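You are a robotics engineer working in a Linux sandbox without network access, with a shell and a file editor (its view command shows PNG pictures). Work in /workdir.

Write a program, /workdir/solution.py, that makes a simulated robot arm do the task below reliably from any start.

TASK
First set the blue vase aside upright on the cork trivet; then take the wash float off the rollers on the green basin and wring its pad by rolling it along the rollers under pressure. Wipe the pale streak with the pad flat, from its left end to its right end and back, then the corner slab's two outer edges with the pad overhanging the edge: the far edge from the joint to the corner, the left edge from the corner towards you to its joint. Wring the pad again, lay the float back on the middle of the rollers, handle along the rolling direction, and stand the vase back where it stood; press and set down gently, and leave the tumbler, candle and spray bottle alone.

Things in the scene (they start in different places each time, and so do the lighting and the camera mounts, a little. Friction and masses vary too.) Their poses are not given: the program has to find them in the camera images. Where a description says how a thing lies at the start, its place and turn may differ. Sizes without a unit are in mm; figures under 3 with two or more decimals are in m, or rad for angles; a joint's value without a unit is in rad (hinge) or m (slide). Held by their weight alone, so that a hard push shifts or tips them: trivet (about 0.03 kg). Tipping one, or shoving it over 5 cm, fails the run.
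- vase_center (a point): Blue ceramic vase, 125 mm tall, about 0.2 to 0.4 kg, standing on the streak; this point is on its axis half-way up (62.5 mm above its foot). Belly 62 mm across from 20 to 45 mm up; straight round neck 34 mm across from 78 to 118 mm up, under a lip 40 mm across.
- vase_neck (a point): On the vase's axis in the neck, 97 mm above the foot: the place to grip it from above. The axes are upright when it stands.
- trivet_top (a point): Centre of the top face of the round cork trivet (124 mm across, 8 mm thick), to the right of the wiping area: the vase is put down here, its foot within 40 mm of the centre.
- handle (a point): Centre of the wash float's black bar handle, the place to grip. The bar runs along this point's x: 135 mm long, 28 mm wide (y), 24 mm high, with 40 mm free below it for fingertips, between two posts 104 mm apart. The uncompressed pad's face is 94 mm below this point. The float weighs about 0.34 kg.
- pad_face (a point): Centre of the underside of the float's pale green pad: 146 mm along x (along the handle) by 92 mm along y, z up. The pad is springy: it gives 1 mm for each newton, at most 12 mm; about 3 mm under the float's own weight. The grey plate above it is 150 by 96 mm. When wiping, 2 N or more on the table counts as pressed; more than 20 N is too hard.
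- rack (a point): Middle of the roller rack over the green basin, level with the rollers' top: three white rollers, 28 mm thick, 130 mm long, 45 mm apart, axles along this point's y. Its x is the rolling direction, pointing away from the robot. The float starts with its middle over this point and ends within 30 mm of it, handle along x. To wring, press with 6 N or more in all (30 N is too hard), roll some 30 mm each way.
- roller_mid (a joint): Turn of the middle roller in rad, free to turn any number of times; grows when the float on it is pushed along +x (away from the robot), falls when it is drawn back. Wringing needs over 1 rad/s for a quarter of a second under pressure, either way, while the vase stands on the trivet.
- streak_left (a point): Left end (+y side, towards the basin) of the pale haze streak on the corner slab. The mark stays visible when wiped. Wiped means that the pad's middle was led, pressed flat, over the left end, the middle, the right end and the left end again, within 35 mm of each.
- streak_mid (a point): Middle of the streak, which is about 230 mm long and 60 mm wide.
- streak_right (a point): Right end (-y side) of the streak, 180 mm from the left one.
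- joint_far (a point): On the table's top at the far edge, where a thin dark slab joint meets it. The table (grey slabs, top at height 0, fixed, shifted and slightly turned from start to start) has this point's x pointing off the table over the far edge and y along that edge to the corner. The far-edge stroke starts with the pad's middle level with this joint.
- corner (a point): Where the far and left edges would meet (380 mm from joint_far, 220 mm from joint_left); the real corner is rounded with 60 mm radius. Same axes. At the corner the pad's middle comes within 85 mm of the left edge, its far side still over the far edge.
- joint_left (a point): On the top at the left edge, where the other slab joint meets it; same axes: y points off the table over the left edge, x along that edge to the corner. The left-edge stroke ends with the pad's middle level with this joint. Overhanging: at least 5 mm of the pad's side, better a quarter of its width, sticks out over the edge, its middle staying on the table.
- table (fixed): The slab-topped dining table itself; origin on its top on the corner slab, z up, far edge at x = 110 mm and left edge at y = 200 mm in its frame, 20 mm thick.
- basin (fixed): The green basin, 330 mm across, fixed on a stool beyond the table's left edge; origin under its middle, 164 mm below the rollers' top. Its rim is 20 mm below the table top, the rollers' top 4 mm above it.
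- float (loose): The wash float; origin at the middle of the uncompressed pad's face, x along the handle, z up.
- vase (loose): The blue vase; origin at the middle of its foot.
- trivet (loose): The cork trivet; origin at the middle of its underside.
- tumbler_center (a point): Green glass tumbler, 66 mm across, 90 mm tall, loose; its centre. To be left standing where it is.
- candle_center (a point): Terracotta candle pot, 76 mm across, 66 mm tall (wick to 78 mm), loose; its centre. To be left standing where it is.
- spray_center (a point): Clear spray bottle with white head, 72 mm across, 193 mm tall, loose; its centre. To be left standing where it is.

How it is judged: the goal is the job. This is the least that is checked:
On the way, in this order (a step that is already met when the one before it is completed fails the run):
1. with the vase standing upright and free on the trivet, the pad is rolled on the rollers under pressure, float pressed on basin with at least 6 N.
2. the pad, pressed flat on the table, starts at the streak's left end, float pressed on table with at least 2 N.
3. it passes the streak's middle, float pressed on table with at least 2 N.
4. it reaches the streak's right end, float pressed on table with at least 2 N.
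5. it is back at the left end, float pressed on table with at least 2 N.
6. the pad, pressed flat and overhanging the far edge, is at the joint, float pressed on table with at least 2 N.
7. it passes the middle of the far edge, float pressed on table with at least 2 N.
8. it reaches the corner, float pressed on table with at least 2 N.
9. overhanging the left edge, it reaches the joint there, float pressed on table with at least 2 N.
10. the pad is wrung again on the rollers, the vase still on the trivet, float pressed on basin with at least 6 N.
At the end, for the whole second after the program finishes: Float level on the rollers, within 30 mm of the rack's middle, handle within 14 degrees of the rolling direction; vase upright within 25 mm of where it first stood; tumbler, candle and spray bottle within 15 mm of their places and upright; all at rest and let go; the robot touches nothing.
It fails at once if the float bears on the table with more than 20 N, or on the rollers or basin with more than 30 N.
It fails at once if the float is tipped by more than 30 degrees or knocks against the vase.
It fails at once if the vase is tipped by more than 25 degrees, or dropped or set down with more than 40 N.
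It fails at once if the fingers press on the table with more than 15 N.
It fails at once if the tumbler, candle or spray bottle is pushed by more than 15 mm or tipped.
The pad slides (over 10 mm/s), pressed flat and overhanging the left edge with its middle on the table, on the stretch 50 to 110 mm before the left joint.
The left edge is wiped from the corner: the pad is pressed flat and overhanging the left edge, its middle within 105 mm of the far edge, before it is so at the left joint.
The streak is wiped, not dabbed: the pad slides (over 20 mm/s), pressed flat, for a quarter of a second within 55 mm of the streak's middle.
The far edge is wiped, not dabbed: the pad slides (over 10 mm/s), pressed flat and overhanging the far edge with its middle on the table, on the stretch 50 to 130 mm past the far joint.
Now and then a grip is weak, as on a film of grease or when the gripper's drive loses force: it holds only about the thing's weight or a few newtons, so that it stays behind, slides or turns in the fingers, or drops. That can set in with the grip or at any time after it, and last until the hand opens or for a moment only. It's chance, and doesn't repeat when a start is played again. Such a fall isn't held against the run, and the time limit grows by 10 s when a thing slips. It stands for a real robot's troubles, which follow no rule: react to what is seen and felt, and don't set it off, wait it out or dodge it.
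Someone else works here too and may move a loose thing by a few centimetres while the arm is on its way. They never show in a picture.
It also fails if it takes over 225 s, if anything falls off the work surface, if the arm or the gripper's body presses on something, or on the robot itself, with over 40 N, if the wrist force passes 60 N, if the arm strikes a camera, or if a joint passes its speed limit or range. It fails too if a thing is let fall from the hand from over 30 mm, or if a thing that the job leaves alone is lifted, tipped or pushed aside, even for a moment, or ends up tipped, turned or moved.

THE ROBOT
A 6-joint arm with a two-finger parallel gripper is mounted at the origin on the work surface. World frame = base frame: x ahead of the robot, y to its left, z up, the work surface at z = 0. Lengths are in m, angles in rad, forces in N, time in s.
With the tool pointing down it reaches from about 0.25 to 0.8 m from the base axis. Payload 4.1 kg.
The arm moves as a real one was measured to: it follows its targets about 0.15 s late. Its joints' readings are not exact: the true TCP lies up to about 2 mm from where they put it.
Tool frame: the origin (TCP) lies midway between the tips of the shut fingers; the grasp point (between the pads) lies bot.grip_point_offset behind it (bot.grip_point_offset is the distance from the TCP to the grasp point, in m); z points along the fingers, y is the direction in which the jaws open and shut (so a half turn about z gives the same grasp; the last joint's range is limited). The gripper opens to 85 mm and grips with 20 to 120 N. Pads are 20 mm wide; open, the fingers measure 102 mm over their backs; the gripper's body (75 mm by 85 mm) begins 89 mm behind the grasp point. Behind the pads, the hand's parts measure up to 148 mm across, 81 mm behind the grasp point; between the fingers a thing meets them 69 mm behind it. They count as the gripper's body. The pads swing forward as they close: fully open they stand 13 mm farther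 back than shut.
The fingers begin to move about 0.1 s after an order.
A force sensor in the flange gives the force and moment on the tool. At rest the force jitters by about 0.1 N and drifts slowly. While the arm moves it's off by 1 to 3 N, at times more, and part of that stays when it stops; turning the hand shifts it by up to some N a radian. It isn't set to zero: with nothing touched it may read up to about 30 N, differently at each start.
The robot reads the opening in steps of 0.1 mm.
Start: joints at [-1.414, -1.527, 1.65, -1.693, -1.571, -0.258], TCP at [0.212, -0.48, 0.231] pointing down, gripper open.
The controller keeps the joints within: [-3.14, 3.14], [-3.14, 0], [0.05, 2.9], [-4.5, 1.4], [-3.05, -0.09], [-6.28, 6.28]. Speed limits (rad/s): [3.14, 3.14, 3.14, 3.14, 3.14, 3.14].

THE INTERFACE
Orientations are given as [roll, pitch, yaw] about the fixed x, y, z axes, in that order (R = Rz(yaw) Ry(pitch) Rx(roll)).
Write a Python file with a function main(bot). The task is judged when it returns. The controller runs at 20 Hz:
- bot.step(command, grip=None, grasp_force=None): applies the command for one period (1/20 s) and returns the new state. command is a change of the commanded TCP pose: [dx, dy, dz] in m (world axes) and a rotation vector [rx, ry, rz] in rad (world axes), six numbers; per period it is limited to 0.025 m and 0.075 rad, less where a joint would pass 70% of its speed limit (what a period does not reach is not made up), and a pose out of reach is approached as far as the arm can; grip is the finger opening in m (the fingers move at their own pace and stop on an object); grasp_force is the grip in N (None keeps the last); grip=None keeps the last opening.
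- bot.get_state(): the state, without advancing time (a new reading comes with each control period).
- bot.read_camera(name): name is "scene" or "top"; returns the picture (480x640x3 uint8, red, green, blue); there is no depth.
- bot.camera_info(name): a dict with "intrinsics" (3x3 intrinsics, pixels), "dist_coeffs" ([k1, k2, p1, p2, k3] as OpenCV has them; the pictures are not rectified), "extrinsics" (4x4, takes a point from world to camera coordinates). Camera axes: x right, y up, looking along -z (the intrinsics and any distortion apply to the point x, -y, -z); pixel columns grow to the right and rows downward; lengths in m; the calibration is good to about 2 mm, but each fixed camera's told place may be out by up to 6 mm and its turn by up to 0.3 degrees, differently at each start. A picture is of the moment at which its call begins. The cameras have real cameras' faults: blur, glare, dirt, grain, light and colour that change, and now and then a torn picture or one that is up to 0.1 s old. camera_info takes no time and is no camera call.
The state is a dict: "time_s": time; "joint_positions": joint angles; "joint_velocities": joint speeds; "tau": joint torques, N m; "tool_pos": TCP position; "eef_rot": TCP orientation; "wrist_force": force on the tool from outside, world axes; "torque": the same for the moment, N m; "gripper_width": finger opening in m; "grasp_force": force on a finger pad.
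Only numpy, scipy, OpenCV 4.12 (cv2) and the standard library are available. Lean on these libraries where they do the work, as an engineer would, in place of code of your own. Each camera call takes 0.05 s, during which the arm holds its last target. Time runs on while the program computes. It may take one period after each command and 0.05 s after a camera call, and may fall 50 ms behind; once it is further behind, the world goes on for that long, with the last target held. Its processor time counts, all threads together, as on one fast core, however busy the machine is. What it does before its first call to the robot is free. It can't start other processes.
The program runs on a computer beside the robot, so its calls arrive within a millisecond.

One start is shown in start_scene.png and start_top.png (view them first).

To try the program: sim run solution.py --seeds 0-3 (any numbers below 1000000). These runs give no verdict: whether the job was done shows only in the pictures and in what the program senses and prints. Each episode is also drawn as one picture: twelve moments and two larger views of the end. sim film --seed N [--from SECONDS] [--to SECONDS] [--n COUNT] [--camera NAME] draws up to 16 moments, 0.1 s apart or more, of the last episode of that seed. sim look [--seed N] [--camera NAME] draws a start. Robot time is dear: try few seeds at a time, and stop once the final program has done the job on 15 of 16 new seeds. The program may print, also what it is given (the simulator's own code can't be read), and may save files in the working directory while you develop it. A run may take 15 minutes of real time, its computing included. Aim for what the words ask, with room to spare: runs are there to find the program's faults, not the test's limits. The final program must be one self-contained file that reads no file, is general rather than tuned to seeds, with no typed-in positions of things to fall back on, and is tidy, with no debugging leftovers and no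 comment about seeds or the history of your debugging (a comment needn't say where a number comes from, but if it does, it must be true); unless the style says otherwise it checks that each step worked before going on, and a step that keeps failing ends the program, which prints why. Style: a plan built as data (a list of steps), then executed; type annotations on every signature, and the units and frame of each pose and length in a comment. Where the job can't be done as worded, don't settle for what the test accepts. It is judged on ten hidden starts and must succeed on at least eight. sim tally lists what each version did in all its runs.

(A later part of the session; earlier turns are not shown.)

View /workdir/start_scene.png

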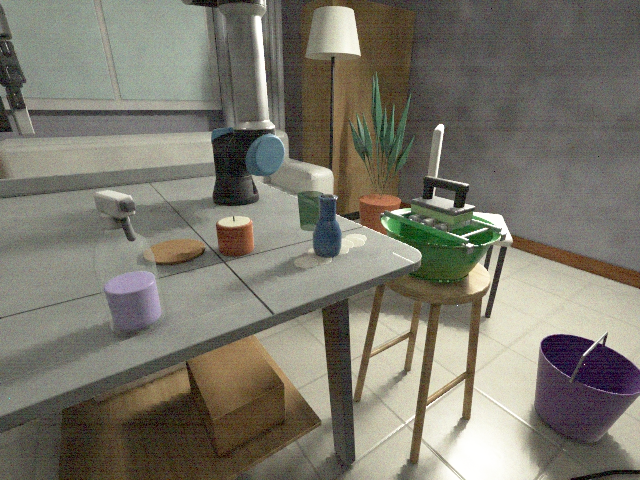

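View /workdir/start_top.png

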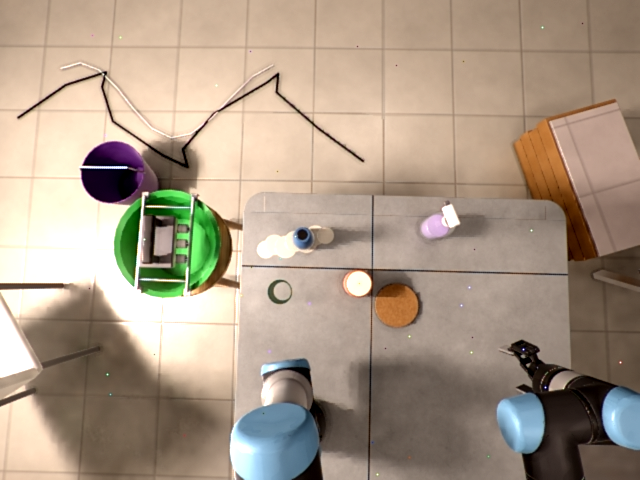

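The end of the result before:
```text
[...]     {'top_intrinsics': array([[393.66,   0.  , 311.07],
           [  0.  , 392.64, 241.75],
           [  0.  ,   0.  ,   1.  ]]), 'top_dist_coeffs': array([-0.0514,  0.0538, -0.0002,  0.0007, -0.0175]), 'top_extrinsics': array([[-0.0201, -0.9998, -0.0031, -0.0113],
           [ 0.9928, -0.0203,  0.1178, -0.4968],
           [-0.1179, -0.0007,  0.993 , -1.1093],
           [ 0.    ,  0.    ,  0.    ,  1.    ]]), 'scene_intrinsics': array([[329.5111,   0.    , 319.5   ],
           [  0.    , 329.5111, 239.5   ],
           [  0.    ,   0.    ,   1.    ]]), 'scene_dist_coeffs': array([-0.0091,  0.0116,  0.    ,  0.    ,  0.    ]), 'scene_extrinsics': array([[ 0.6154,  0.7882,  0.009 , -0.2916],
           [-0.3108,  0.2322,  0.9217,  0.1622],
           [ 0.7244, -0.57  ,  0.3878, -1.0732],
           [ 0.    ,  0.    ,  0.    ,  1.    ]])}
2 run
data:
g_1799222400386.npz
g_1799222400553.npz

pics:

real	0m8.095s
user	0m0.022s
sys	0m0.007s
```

```bash
cd /workdir; rm data/*; sed -i '/print(/d' dev/grab.py; sim run dev/grab.py --seeds 0-23 | tail -5; ls data | wc -l
cat > dev/mont.py <<'E'
import numpy as np,cv2,glob
fs=sorted(glob.glob('/workdir/data/g_*.npz'))
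T=[];S=[]
for i,f in enumerate(fs):
    d=np.load(f)
    t=np.median(d['top'],0).astype(np.uint8)[130:370,80:500,::-1].copy()
    s=np.median(d['scene'],0).astype(np.uint8)[120:360,70:560,::-1].copy()
    cv2.putText(t,str(i),(5,20),0,.7,(0,0,255),2);cv2.putText(s,str(i),(5,20),0,.7,(0,0,255),2)
    T.append(t);S.append(s)
for n,L in(('T',T),('S',S)):
  for h in range(2):
    l=L[h*12:h*12+12]
    cv2.imwrite(f'/tmp/{n}{h}.png',np.vstack([np.hstack(l[r*4:r*4+4]) for r in range(3)]))
E
python3 dev/mont.py
```

View /tmp/T0.png

View /tmp/T1.png

View /tmp/S0.png

View /tmp/S1.png

```text
seed 22: ran (2.48 s, 0.48 s of it while the program computed)
  peaks (forces smoothed over 0.04 s; joint_speed as a share of its limit): {'wrist_N': 0.02, 'joint_speed': 0.0}
seed 23: ran (2.58 s, 0.57 s of it while the program computed)
  peaks (forces smoothed over 0.04 s; joint_speed as a share of its limit): {'wrist_N': 0.02, 'joint_speed': 0.0}
24 run
24
```

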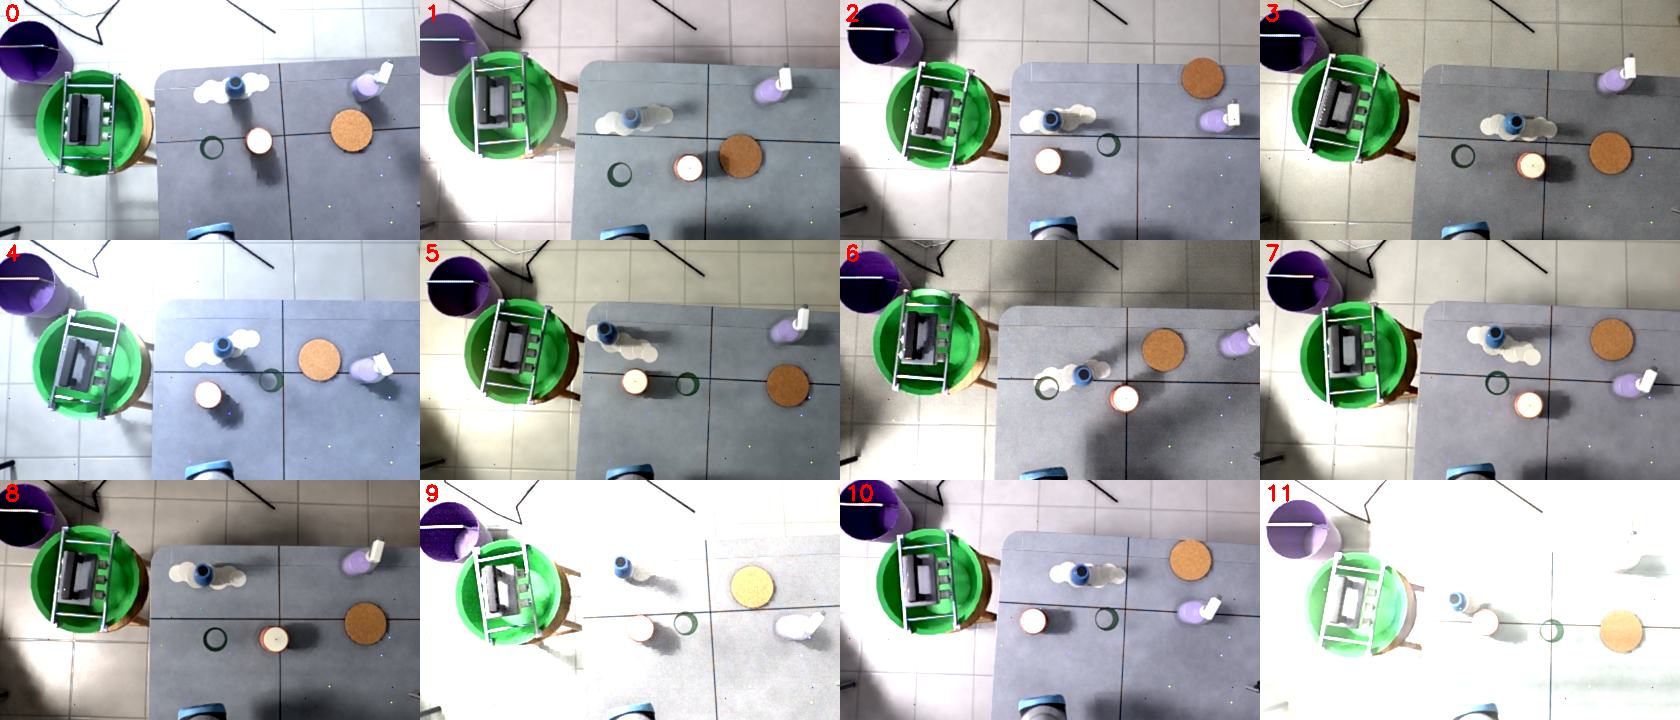

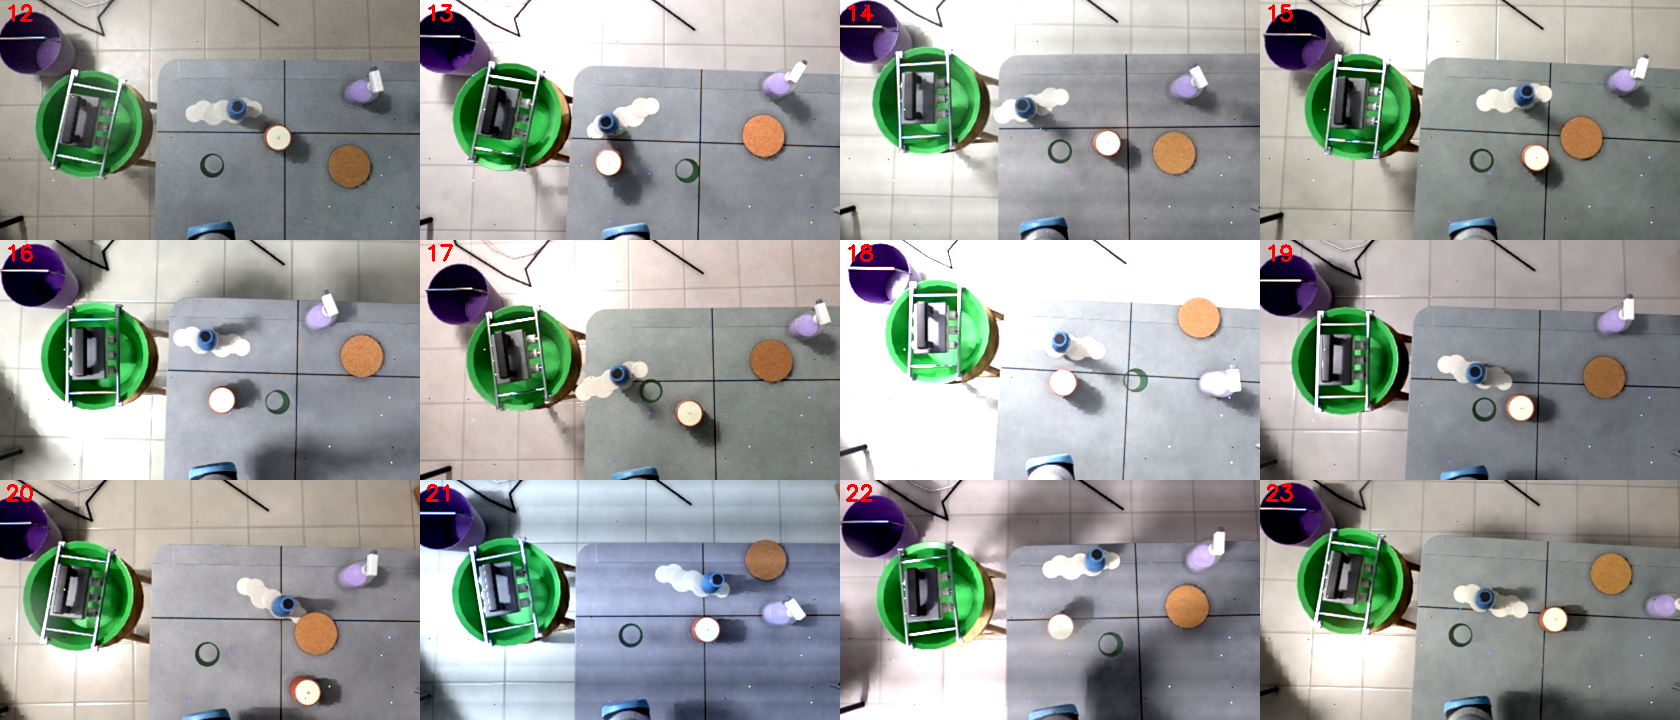

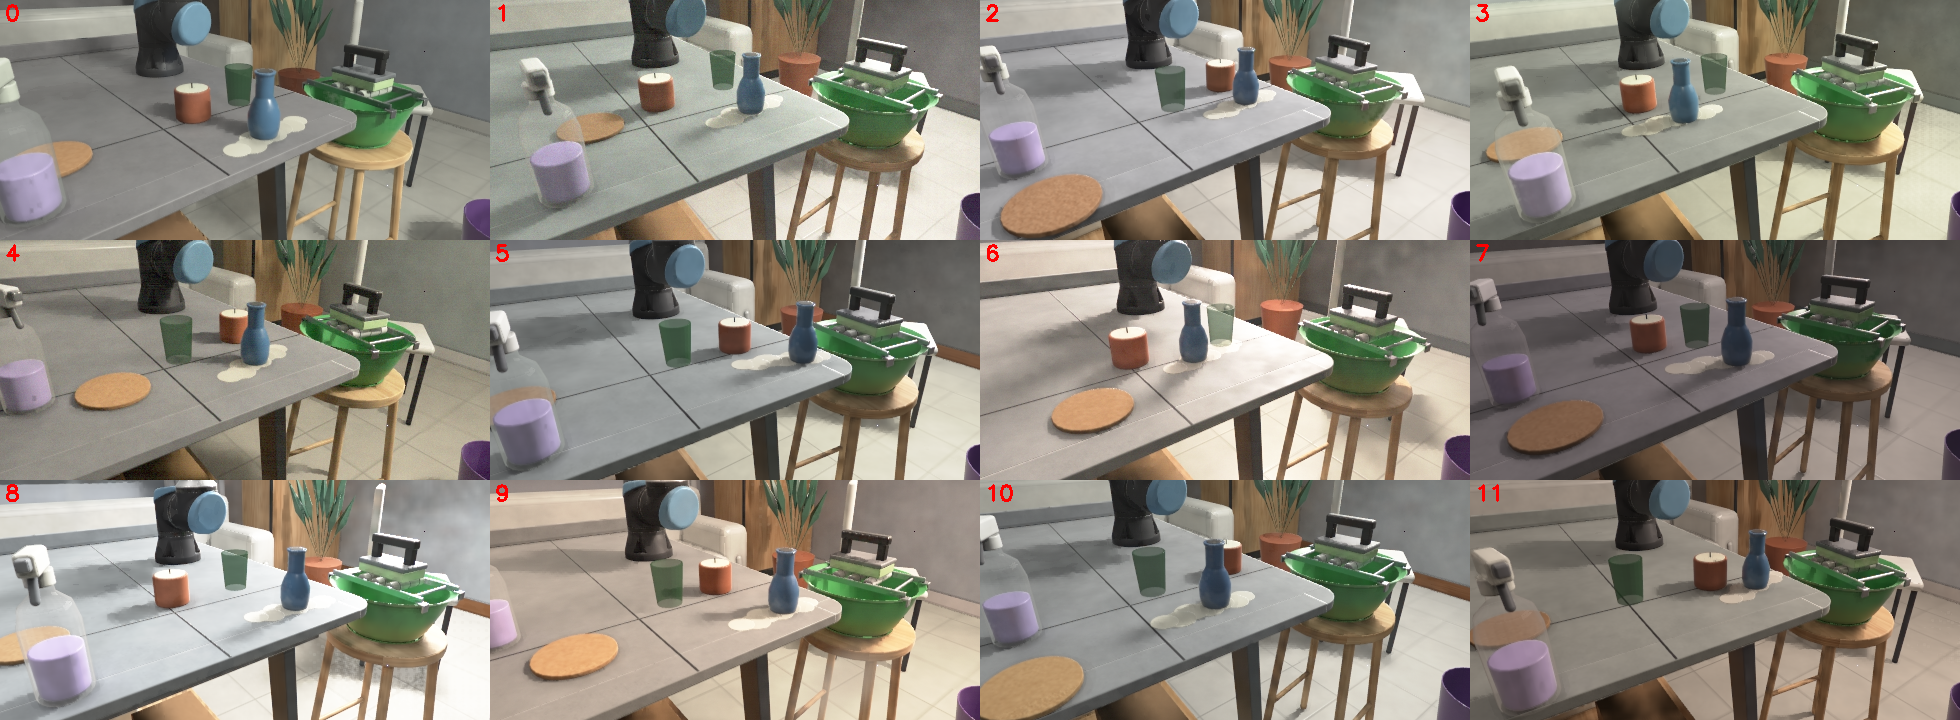

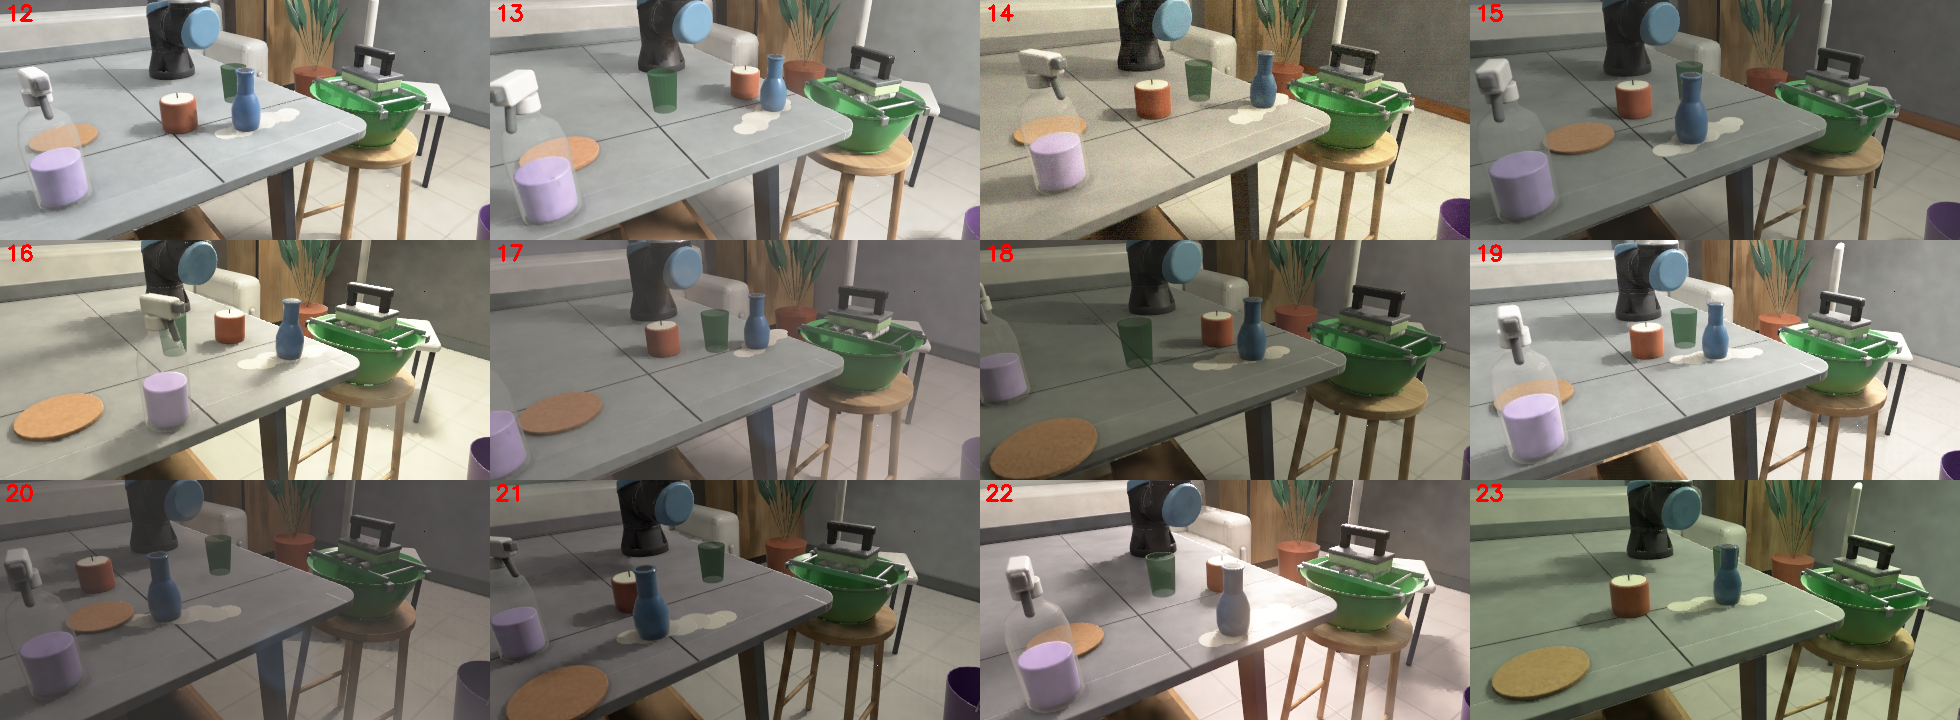

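```bash
cd /workdir; cat > dev/common.py <<'E'
import numpy as np,cv2,glob
fs=sorted(glob.glob('/workdir/data/g_*.npz'))
class Cam:
    def __init__(s,d,n):
        s.K=d[n+'_intrinsics'];s.D=d[n+'_dist_coeffs'];E=np.diag([1,-1,-1,1.])@d[n+'_extrinsics']
        s.R=E[:3,:3];s.t=E[:3,3];s.c=-s.R.T@s.t
        s.fr=d[n];s.img=np.median(s.fr,0).astype(np.uint8)
    def proj(s,P):
        P=np.asarray(P,float);q=P@s.R.T+s.t;x=q[...,0]/q[...,2];y=q[...,1]/q[...,2]
        k1,k2,p1,p2,k3=s.D;r=x*x+y*y;f=1+r*(k1+r*(k2+r*k3))
        return np.stack([s.K[0,0]*(x*f+2*p1*x*y+p2*(r+2*x*x))+s.K[0,2],s.K[1,1]*(y*f+p1*(r+2*y*y)+2*p2*x*y)+s.K[1,2]],-1)
    def ortho(s,z,x0,x1,y0,y1,res,img=None):
        X,Y=np.meshgrid(np.arange(x1,x0,-res),np.arange(y1,y0,-res),indexing='ij')
        uv=s.proj(np.stack([X,Y,X*0+z],-1)).astype(np.float32)
        return cv2.remap(s.img if img is None else img,uv[...,0],uv[...,1],cv2.INTER_CUBIC)
def load(i):
    d=np.load(fs[i]);return Cam(d,'top'),Cam(d,'scene')
E
cat > /tmp/v.py <<'E'
import sys;sys.path.insert(0,'/workdir/dev')
from common import *
rows=[]
for i in (6,17,11,20):
    t,s=load(i);print(t.c,s.c,[f.mean().round(1) for f in t.fr])
    rows.append(np.hstack([c.ortho(0,.25,.72,-.45,.6,.0012) for c in(t,s)]))
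cv2.imwrite('/tmp/a.png',np.vstack(rows)[...,::-1])
E
python3 /tmp/v.py
```

View /tmp/a.png

```text
[ 0.39940218 -0.03639177  1.15357052] [ 1.00606023 -0.4039396   0.30024048] [np.float64(143.0), np.float64(136.8), np.float64(136.9), np.float64(136.9), np.float64(131.3), np.float64(133.7), np.float64(136.8)]
[ 0.37319206 -0.04493492  1.16226212] [ 1.02870176 -0.40150249  0.28012437] [np.float64(155.1), np.float64(155.2), np.float64(155.3), np.float64(155.2), np.float64(155.2), np.float64(147.0), np.float64(153.6)]
[ 0.36924388 -0.03037974  1.17065447] [ 0.99913428 -0.38172211  0.29273307] [np.float64(227.7), np.float64(229.5), np.float64(230.4), np.float64(230.7), np.float64(226.5), np.float64(228.5), np.float64(230.9)]
[ 0.39412193 -0.00609833  1.14995958] [ 1.00551444 -0.41774044  0.30827914] [np.float64(127.4), np.float64(126.0), np.float64(134.6), np.float64(127.1), np.float64(127.3), np.float64(128.4), np.float64(127.4)]
```

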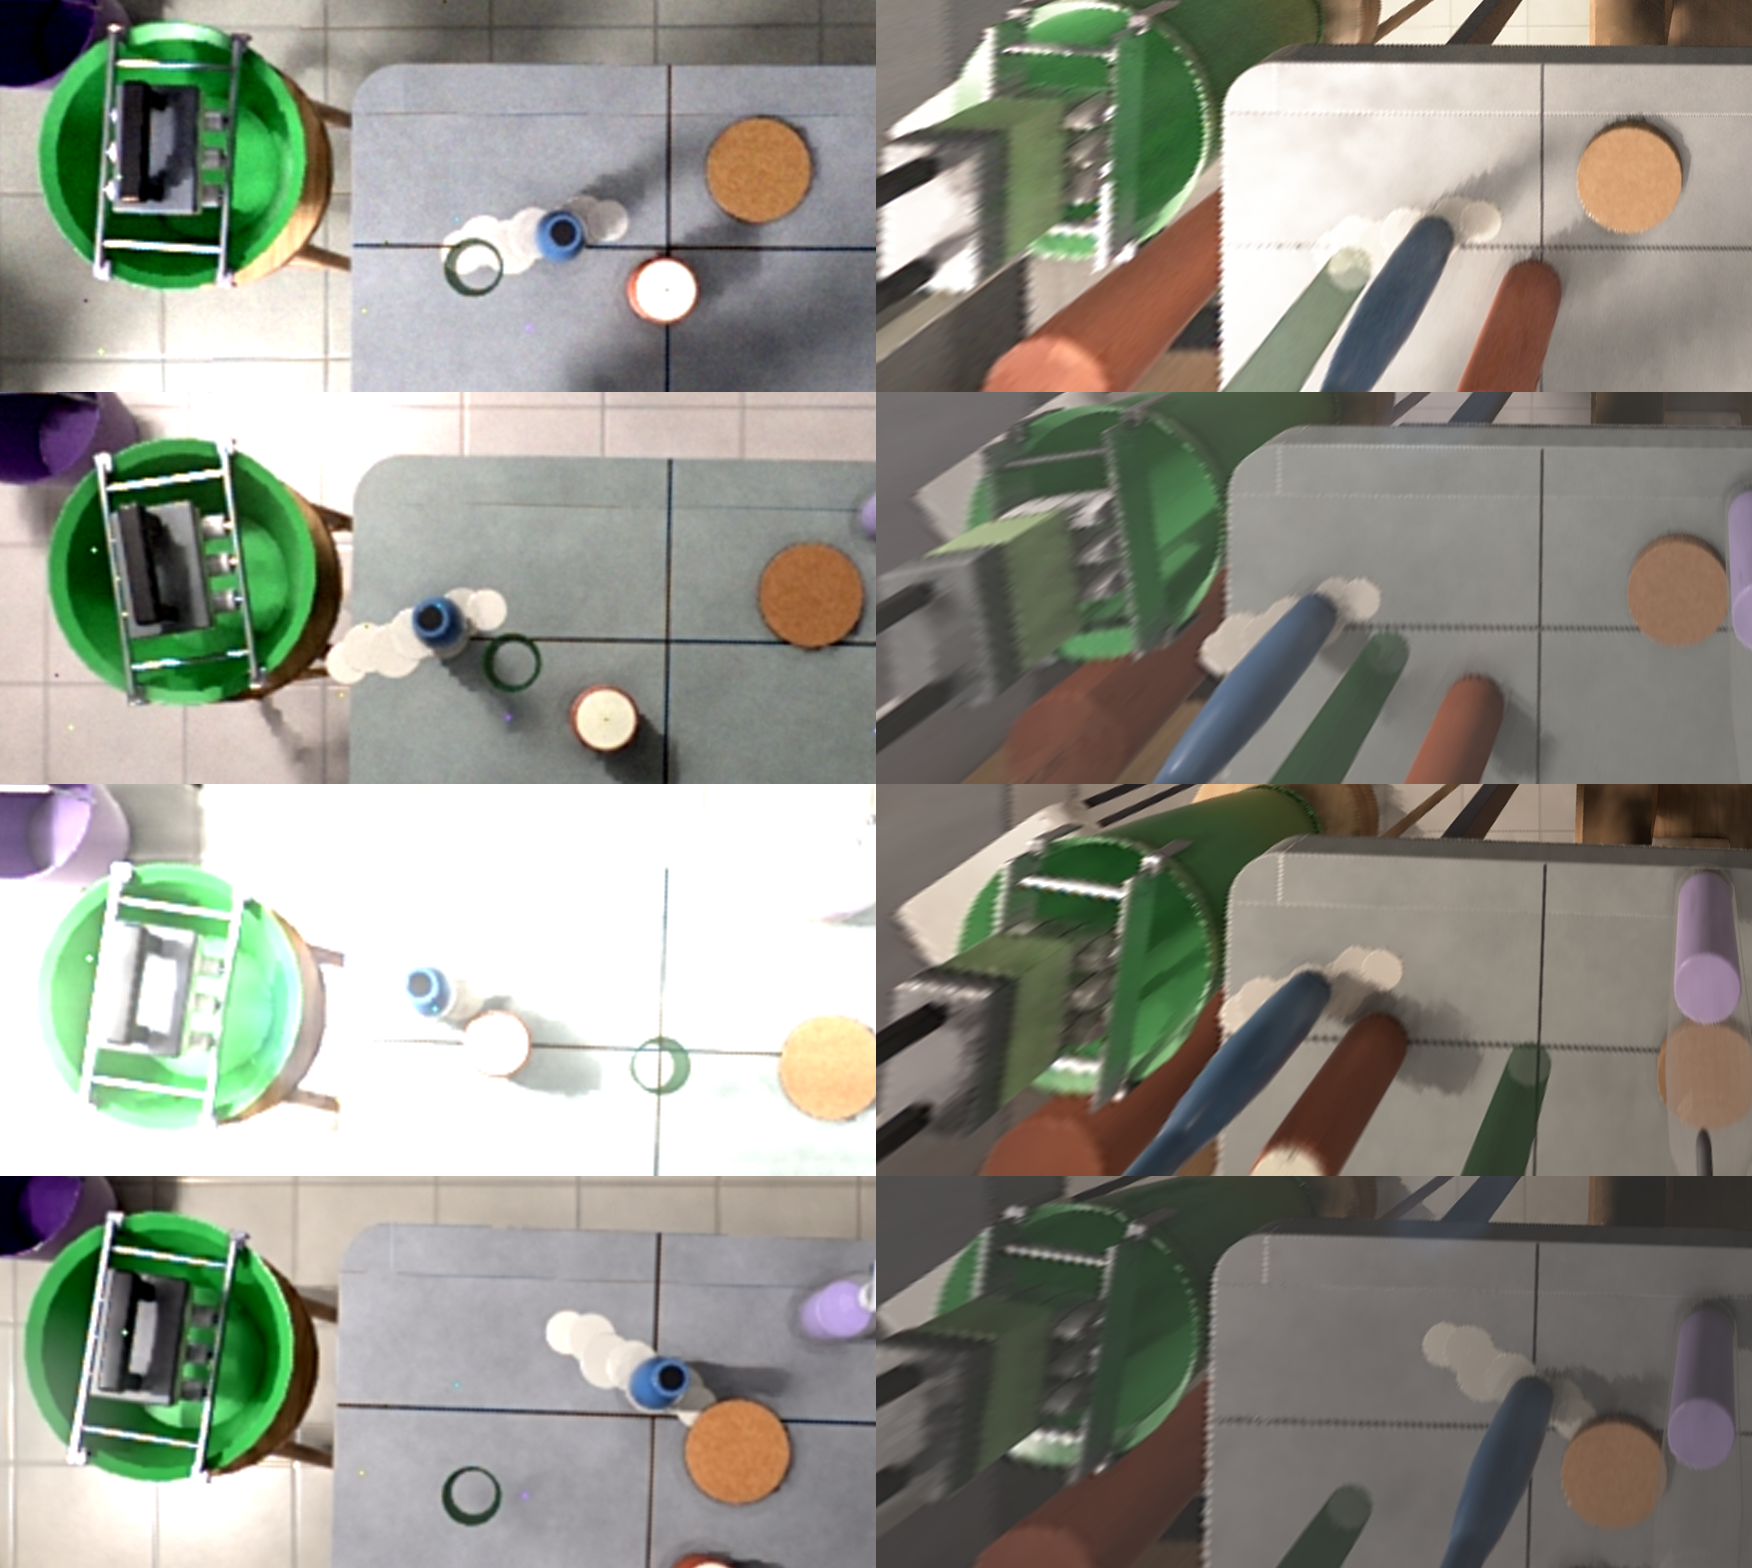

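```bash
cd /workdir; cat > dev/grab2.py <<'E'
import numpy as np, time, pickle
from scipy.spatial.transform import Rotation as Ro
def main(bot):
    d={}
    for c in ("top","scene"):
        for k,v in bot.camera_info(c).items(): d[c+"_"+k]=np.array(v)
    s=bot.get_state(); P=[np.array(s['tool_pos']),Ro.from_euler('xyz',s['eef_rot'])]
    log=[];shots=[]
    def go(p,R,T,grip=None):
        n=int(T*20);dp=np.array(p)-P[0];dr=(R*P[1].inv()).as_rotvec();u0=0
        for k in range(1,n+1):
            u=(1-np.cos(np.pi*k/n))/2
            s=bot.step(np.r_[dp,dr]*(u-u0),grip=grip);u0=u;log.append((P[0]+dp*u,s))
        P[:]=np.array(p),R
        for k in range(14): log.append((P[0],bot.step(np.zeros(6))))
    def shot():
        shots.append(dict(state=bot.get_state(),top=np.array([bot.read_camera('top') for _ in range(3)]),scene=np.array([bot.read_camera('scene') for _ in range(3)])))
    down=lambda y:Ro.from_euler('xyz',[np.pi,0,y])
    shot()
    go([.3,-.4,.3],down(-1.156),1.5)
    go([.55,.1,.3],down(-.7),3)
    go([.55,.1,.16],down(-.7),1.5);shot()
    go([.55,.1,.16],down(-.7),.5,0.);shot()
    go([.55,.1,.16],down(-.7-np.pi/2),2,0.);shot()
    go([.55,.1,.16],down(-.7-np.pi/2),.5,0.085);shot()
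    go([.55,.1,.17],Ro.from_euler('y',-.7)*down(0),2.5,0.085);shot()
    go([.55,.1,.17],Ro.from_euler('y',-.7)*down(0),.5,0.0);shot()
    go([.5,.5,.17],down(0),3,0.085);shot()
    pickle.dump((d,shots,log),open("/workdir/data/h_%d.pk"%int(time.time()*1000),'wb'))
E
sim run dev/grab2.py --seeds 12
cat > /tmp/v.py <<'E'
import sys;sys.path.insert(0,'/workdir/dev')
from common import *
import pickle
d,shots,log=pickle.load(open(sorted(glob.glob('/workdir/data/h_*'))[-1],'rb'))
A=[];B=[]
for sh in shots[1:]+shots[:1]:
    dd=dict(d,top=sh['top'],scene=sh['scene'])
    for n,L in(('top',A),('scene',B)):
        c=Cam(dd,n);u,v=c.proj(sh['state']['tool_pos']);r=80 if n=='top' else 55
        k=440/(2*r);M=np.array([[k,0,220-k*u],[0,k,(220 if n=='top' else 300)-k*v]])
        im=cv2.warpAffine(c.img,M,(440,440),flags=cv2.INTER_CUBIC);cv2.drawMarker(im,(220,220 if n=='top' else 300),(255,0,0),0,10);L.append(im)
cv2.imwrite('/tmp/a.png',np.vstack([np.hstack(x) for x in(A[:4],B[:4],A[4:],B[4:])])[...,::-1])
np.set_printoptions(precision=4,suppress=True,linewidth=200)
for p,s in log[::6]: print(round(s['time_s'],2),(s['tool_pos']-p)*1000,s['wrist_force'].round(2),s['torque'].round(2),s['gripper_width'],round(s['grasp_force'],1))
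E
python3 /tmp/v.py; ls pics
```

View /tmp/a.png

```text
seed 12: ran (25.0 s)
  peaks (forces smoothed over 0.04 s; joint_speed as a share of its limit): {'wrist_N': 0.39, 'joint_speed': 0.48}
seed 12 drawn, picture: /workdir/pics/film_27_12.png
1 run
0.35 [-0.2516 -0.2235 -0.1886] [ 2.4   6.02 -1.66] [-0.28  0.18  0.22] 0.085384 0.0
0.65 [-6.483  -5.8573 -5.0781] [ 1.35  6.37 -1.98] [-0.32  0.14  0.24] 0.085384 0.0
0.95 [-11.5174 -10.5618  -9.025 ] [ 1.34  6.47 -0.9 ] [-0.3   0.13  0.24] 0.085384 0.0
1.25 [-12.1727 -11.2665  -9.5163] [ 1.71  6.06 -2.88] [-0.27  0.12  0.22] 0.085384 0.0
1.55 [-8.2218 -7.6157 -6.41  ] [ 1.2   5.93 -1.16] [-0.24  0.13  0.21] 0.085384 0.0
1.85 [-1.3405 -1.2867 -1.0188] [ 1.68  6.05 -1.73] [-0.26  0.09  0.23] 0.085384 0.0
2.15 [-0.0389 -0.0313 -0.0013] [ 1.81  5.94 -1.51] [-0.29  0.14  0.23] 0.085384 0.0
2.45 [-0.014   0.0058 -0.0106] [ 1.5   5.99 -1.7 ] [-0.29  0.14  0.24] 0.085384 0.0
2.75 [-3.0265 -5.986  -0.0493] [ 1.53  5.7  -2.12] [-0.31  0.18  0.22] 0.085384 0.0
3.05 [ -8.2001 -16.5222  -0.0427] [ 1.97  5.9  -2.19] [-0.29  0.17  0.18] 0.085384 0.0
3.35 [-12.5291 -25.598    0.0193] [ 2.04  5.73 -0.83] [-0.29  0.12  0.2 ] 0.085384 0.0
3.65 [-15.5883 -32.2186   0.028 ] [1.88 5.57 0.2 ] [-0.31  0.13  0.23] 0.085384 0.0
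3.95 [-17.1682 -35.7439   0.0292] [ 1.97  6.85 -1.19] [-0.28  0.14  0.2 ] 0.085384 0.0
4.25 [-17.1526 -35.7942   0.043 ] [ 2.46  7.85 -2.26] [-0.27  0.16  0.2 ] 0.085384 0.0
4.55 [-15.5006 -32.3075   0.1117] [ 1.94  5.5  -1.38] [-0.23  0.14  0.16] 0.085384 0.0
4.85 [-12.3419 -25.5332   0.0923] [ 2.18  5.45 -1.27] [-0.24  0.12  0.17] 0.085384 0.0
5.15 [ -7.9298 -16.2449   0.0491] [ 1.63  7.36 -1.32] [-0.28  0.12  0.18] 0.085384 0.0
5.45 [-2.6786 -5.3967 -0.0151] [ 2.04  5.33 -2.42] [-0.21  0.13  0.12] 0.085384 0.0
5.75 [-0.0877 -0.1307 -0.0214] [ 2.02  5.43 -1.95] [-0.28  0.17  0.14] 0.085384 0.0
6.05 [-0.0222 -0.0173 -0.0309] [ 1.89  5.51 -1.8 ] [-0.28  0.17  0.14] 0.085384 0.0
6.35 [ 0.007  -0.0005  2.9668] [ 2.3   5.12 -1.91] [-0.29  0.16  0.13] 0.085384 0.0
6.65 [ 0.1023 -0.0166 13.5626] [1.99 4.81 0.57] [-0.24  0.1   0.15] 0.085384 0.0
6.95 [ 0.1784 -0.0112 19.5307] [ 3.72  7.11 -1.24] [-0.3   0.17  0.14] 0.085384 0.0
7.25 [ 0.1372 -0.016  18.015 ] [1.64 4.85 0.02] [-0.25  0.12  0.13] 0.085384 0.0
7.55 [0.0042 0.0006 9.6297] [ 3.77  5.47 -2.01] [-0.27  0.17  0.14] 0.085384 0.0
7.85 [-0.0726  0.0008  0.5335] [ 2.21  5.58 -1.17] [-0.27  0.14  0.15] 0.085384 0.0
8.15 [-0.0077  0.007  -0.0006] [ 2.39  5.33 -0.45] [-0.26  0.13  0.14] 0.085384 0.0
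8.75 [-0.0076  0.0013 -0.0031] [ 2.51  5.6  -1.05] [-0.25  0.14  0.13] 0.085384 0.0
9.05 [-0.0266  0.0053 -0.0299] [ 2.26  5.74 -1.37] [-0.25  0.14  0.12] 0.049504 0.0
9.35 [-0.0148  0.0185 -0.0023] [ 2.37  5.53 -0.91] [-0.25  0.14  0.13] 0.004471999999999999 0.0
9.65 [-0.0066 -0.009  -0.0031] [ 2.17  5.71 -0.78] [-0.24  0.14  0.14] 0.0 0.0
10.25 [-0.0113  0.0016 -0.0043] [ 2.3   5.22 -0.58] [-0.25  0.13  0.12] 0.0 0.0
10.55 [-0.0154 -0.0056  0.001 ] [ 2.23  5.34 -0.52] [-0.25  0.12  0.15] 0.0 0.0
10.85 [-0.0217  0.0115 -0.0255] [ 1.93  4.82 -1.4 ] [-0.24  0.11  0.15] 0.0 0.0
11.15 [-0.0175  0.0085 -0.0035] [ 1.12  5.63 -2.72] [-0.23  0.1   0.2 ] 0.0 0.0
11.45 [-0.019   0.002  -0.0125] [ 1.72  7.01 -1.06] [-0.31  0.12  0.28] 0.0 0.0
11.75 [-0.0167  0.0047 -0.0047] [ 1.12  8.26 -0.54] [-0.34  0.1   0.25] 0.0 0.0
12.05 [-0.0143 -0.0085 -0.0047] [ 2.02  7.36 -1.6 ] [-0.29  0.15  0.24] 0.0 0.0
12.35 [-0.004  -0.0054  0.0001] [ 2.51  8.01 -1.47] [-0.31  0.14  0.23] 0.0 0.0
12.65 [-0.0148  0.0092  0.0018] [ 2.09  7.86 -1.35] [-0.31  0.13  0.22] 0.0 0.0
13.25 [-0.0142 -0.002  -0.0068] [ 2.3   8.08 -1.36] [-0.32  0.12  0.23] 0.0 0.0
13.55 [-0.0064  0.005  -0.0109] [ 1.87  8.17 -1.18] [-0.31  0.14  0.21] 0.035879999999999995 0.0
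13.85 [-0.0118 -0.0021 -0.0035] [ 2.16  7.87 -0.88] [-0.31  0.14  0.22] 0.080912 0.0
14.15 [-0.0113  0.0053  0.0095] [ 2.26  8.03 -1.4 ] [-0.31  0.11  0.22] 0.08496799999999999 0.0
14.75 [-0.0233 -0.0116 -0.0215] [ 2.2   8.11 -1.38] [-0.33  0.14  0.23] 0.08496799999999999 0.0
15.05 [ 0.0202 -0.0614 -0.304 ] [ 1.95  7.39 -1.26] [-0.29  0.12  0.22] 0.08496799999999999 0.0
15.35 [ 0.0424 -0.066  -0.6451] [ 2.48  6.51 -1.53] [-0.18  0.21  0.21] 0.08496799999999999 0.0
15.65 [ 0.1419 -0.0206 -0.9256] [ 2.28  7.24 -0.32] [-0.08  0.33  0.2 ] 0.08496799999999999 0.0
15.95 [ 0.3033  0.0726 -1.0593] [ 1.66  5.8  -1.08] [0.03 0.57 0.15] 0.08496799999999999 0.0
16.25 [ 0.3099  0.1294 -1.1317] [ 2.84  6.14 -1.63] [0.03 0.88 0.02] 0.08496799999999999 0.0
16.55 [ 0.136   0.0879 -1.0181] [ 3.49  5.98 -1.16] [-0.05  1.12 -0.1 ] 0.08496799999999999 0.0
16.85 [ 0.0026 -0.0293 -0.7142] [ 3.02  4.97 -1.  ] [-0.17  1.16 -0.17] 0.08496799999999999 0.0
17.15 [-0.0285 -0.0928 -0.2619] [ 3.08  4.32 -2.56] [-0.27  1.2  -0.21] 0.08496799999999999 0.0
17.45 [-0.0136 -0.0383 -0.0023] [ 3.2   5.3  -2.31] [-0.29  1.19 -0.21] 0.08496799999999999 0.0
17.75 [-0.0114 -0.0149 -0.0044] [ 3.14  5.15 -1.88] [-0.28  1.19 -0.22] 0.08496799999999999 0.0
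18.35 [-0.014  -0.0072 -0.0013] [ 3.58  4.92 -2.44] [-0.29  1.19 -0.23] 0.07904 0.0
18.65 [-0.0204  0.0063 -0.0207] [ 3.29  5.03 -2.2 ] [-0.29  1.2  -0.21] 0.034111999999999996 0.0
18.95 [-0.0185 -0.0142 -0.0082] [ 3.64  5.14 -2.07] [-0.27  1.19 -0.22] 0.0 0.0
19.25 [-0.0097 -0.0086 -0.0007] [ 3.38  5.07 -1.79] [-0.29  1.21 -0.22] 0.0 0.0
19.85 [ 0.2271 -2.096  -0.0336] [ 3.53  5.09 -2.09] [-0.31  1.19 -0.21] 0.005927999999999999 0.0
20.15 [  1.3015 -10.4963  -0.0933] [ 3.14  4.05 -1.1 ] [-0.3   1.21 -0.24] 0.05096 0.0
20.45 [  2.3906 -18.2318  -0.1153] [ 3.76  3.91 -1.12] [-0.27  1.13 -0.2 ] 0.08496799999999999 0.0
20.75 [  3.2986 -24.1958  -0.0974] [ 3.31  3.13 -1.36] [-0.27  1.02 -0.19] 0.08496799999999999 0.0
21.05 [  3.8807 -27.7561  -0.0618] [ 2.95  4.08 -0.76] [-0.24  0.87 -0.14] 0.08496799999999999 0.0
21.35 [  4.0484 -28.5836   0.0316] [ 3.77  5.48 -0.33] [-0.29  0.78 -0.15] 0.08496799999999999 0.0
21.65 [  3.7914 -26.6579   0.0601] [ 2.88  3.73 -0.71] [-0.23  0.56 -0.1 ] 0.08496799999999999 0.0
21.95 [  3.1112 -22.1228   0.0653] [4.45 5.54 0.79] [-0.21  0.42 -0.09] 0.08496799999999999 0.0
22.25 [  2.1303 -15.4149   0.0224] [ 3.32  5.15 -1.59] [-0.26  0.26 -0.05] 0.08496799999999999 0.0
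22.55 [ 0.9874 -7.2223 -0.0272] [ 3.46  4.36 -1.95] [-0.21  0.19 -0.04] 0.08496799999999999 0.0
22.85 [ 0.0675 -0.4288 -0.0416] [ 2.98  4.82 -0.89] [-0.26  0.12 -0.04] 0.08496799999999999 0.0
23.15 [-0.0161  0.0051 -0.0041] [ 2.3   4.5  -1.03] [-0.22  0.13 -0.03] 0.08496799999999999 0.0
film_27_12.png
```

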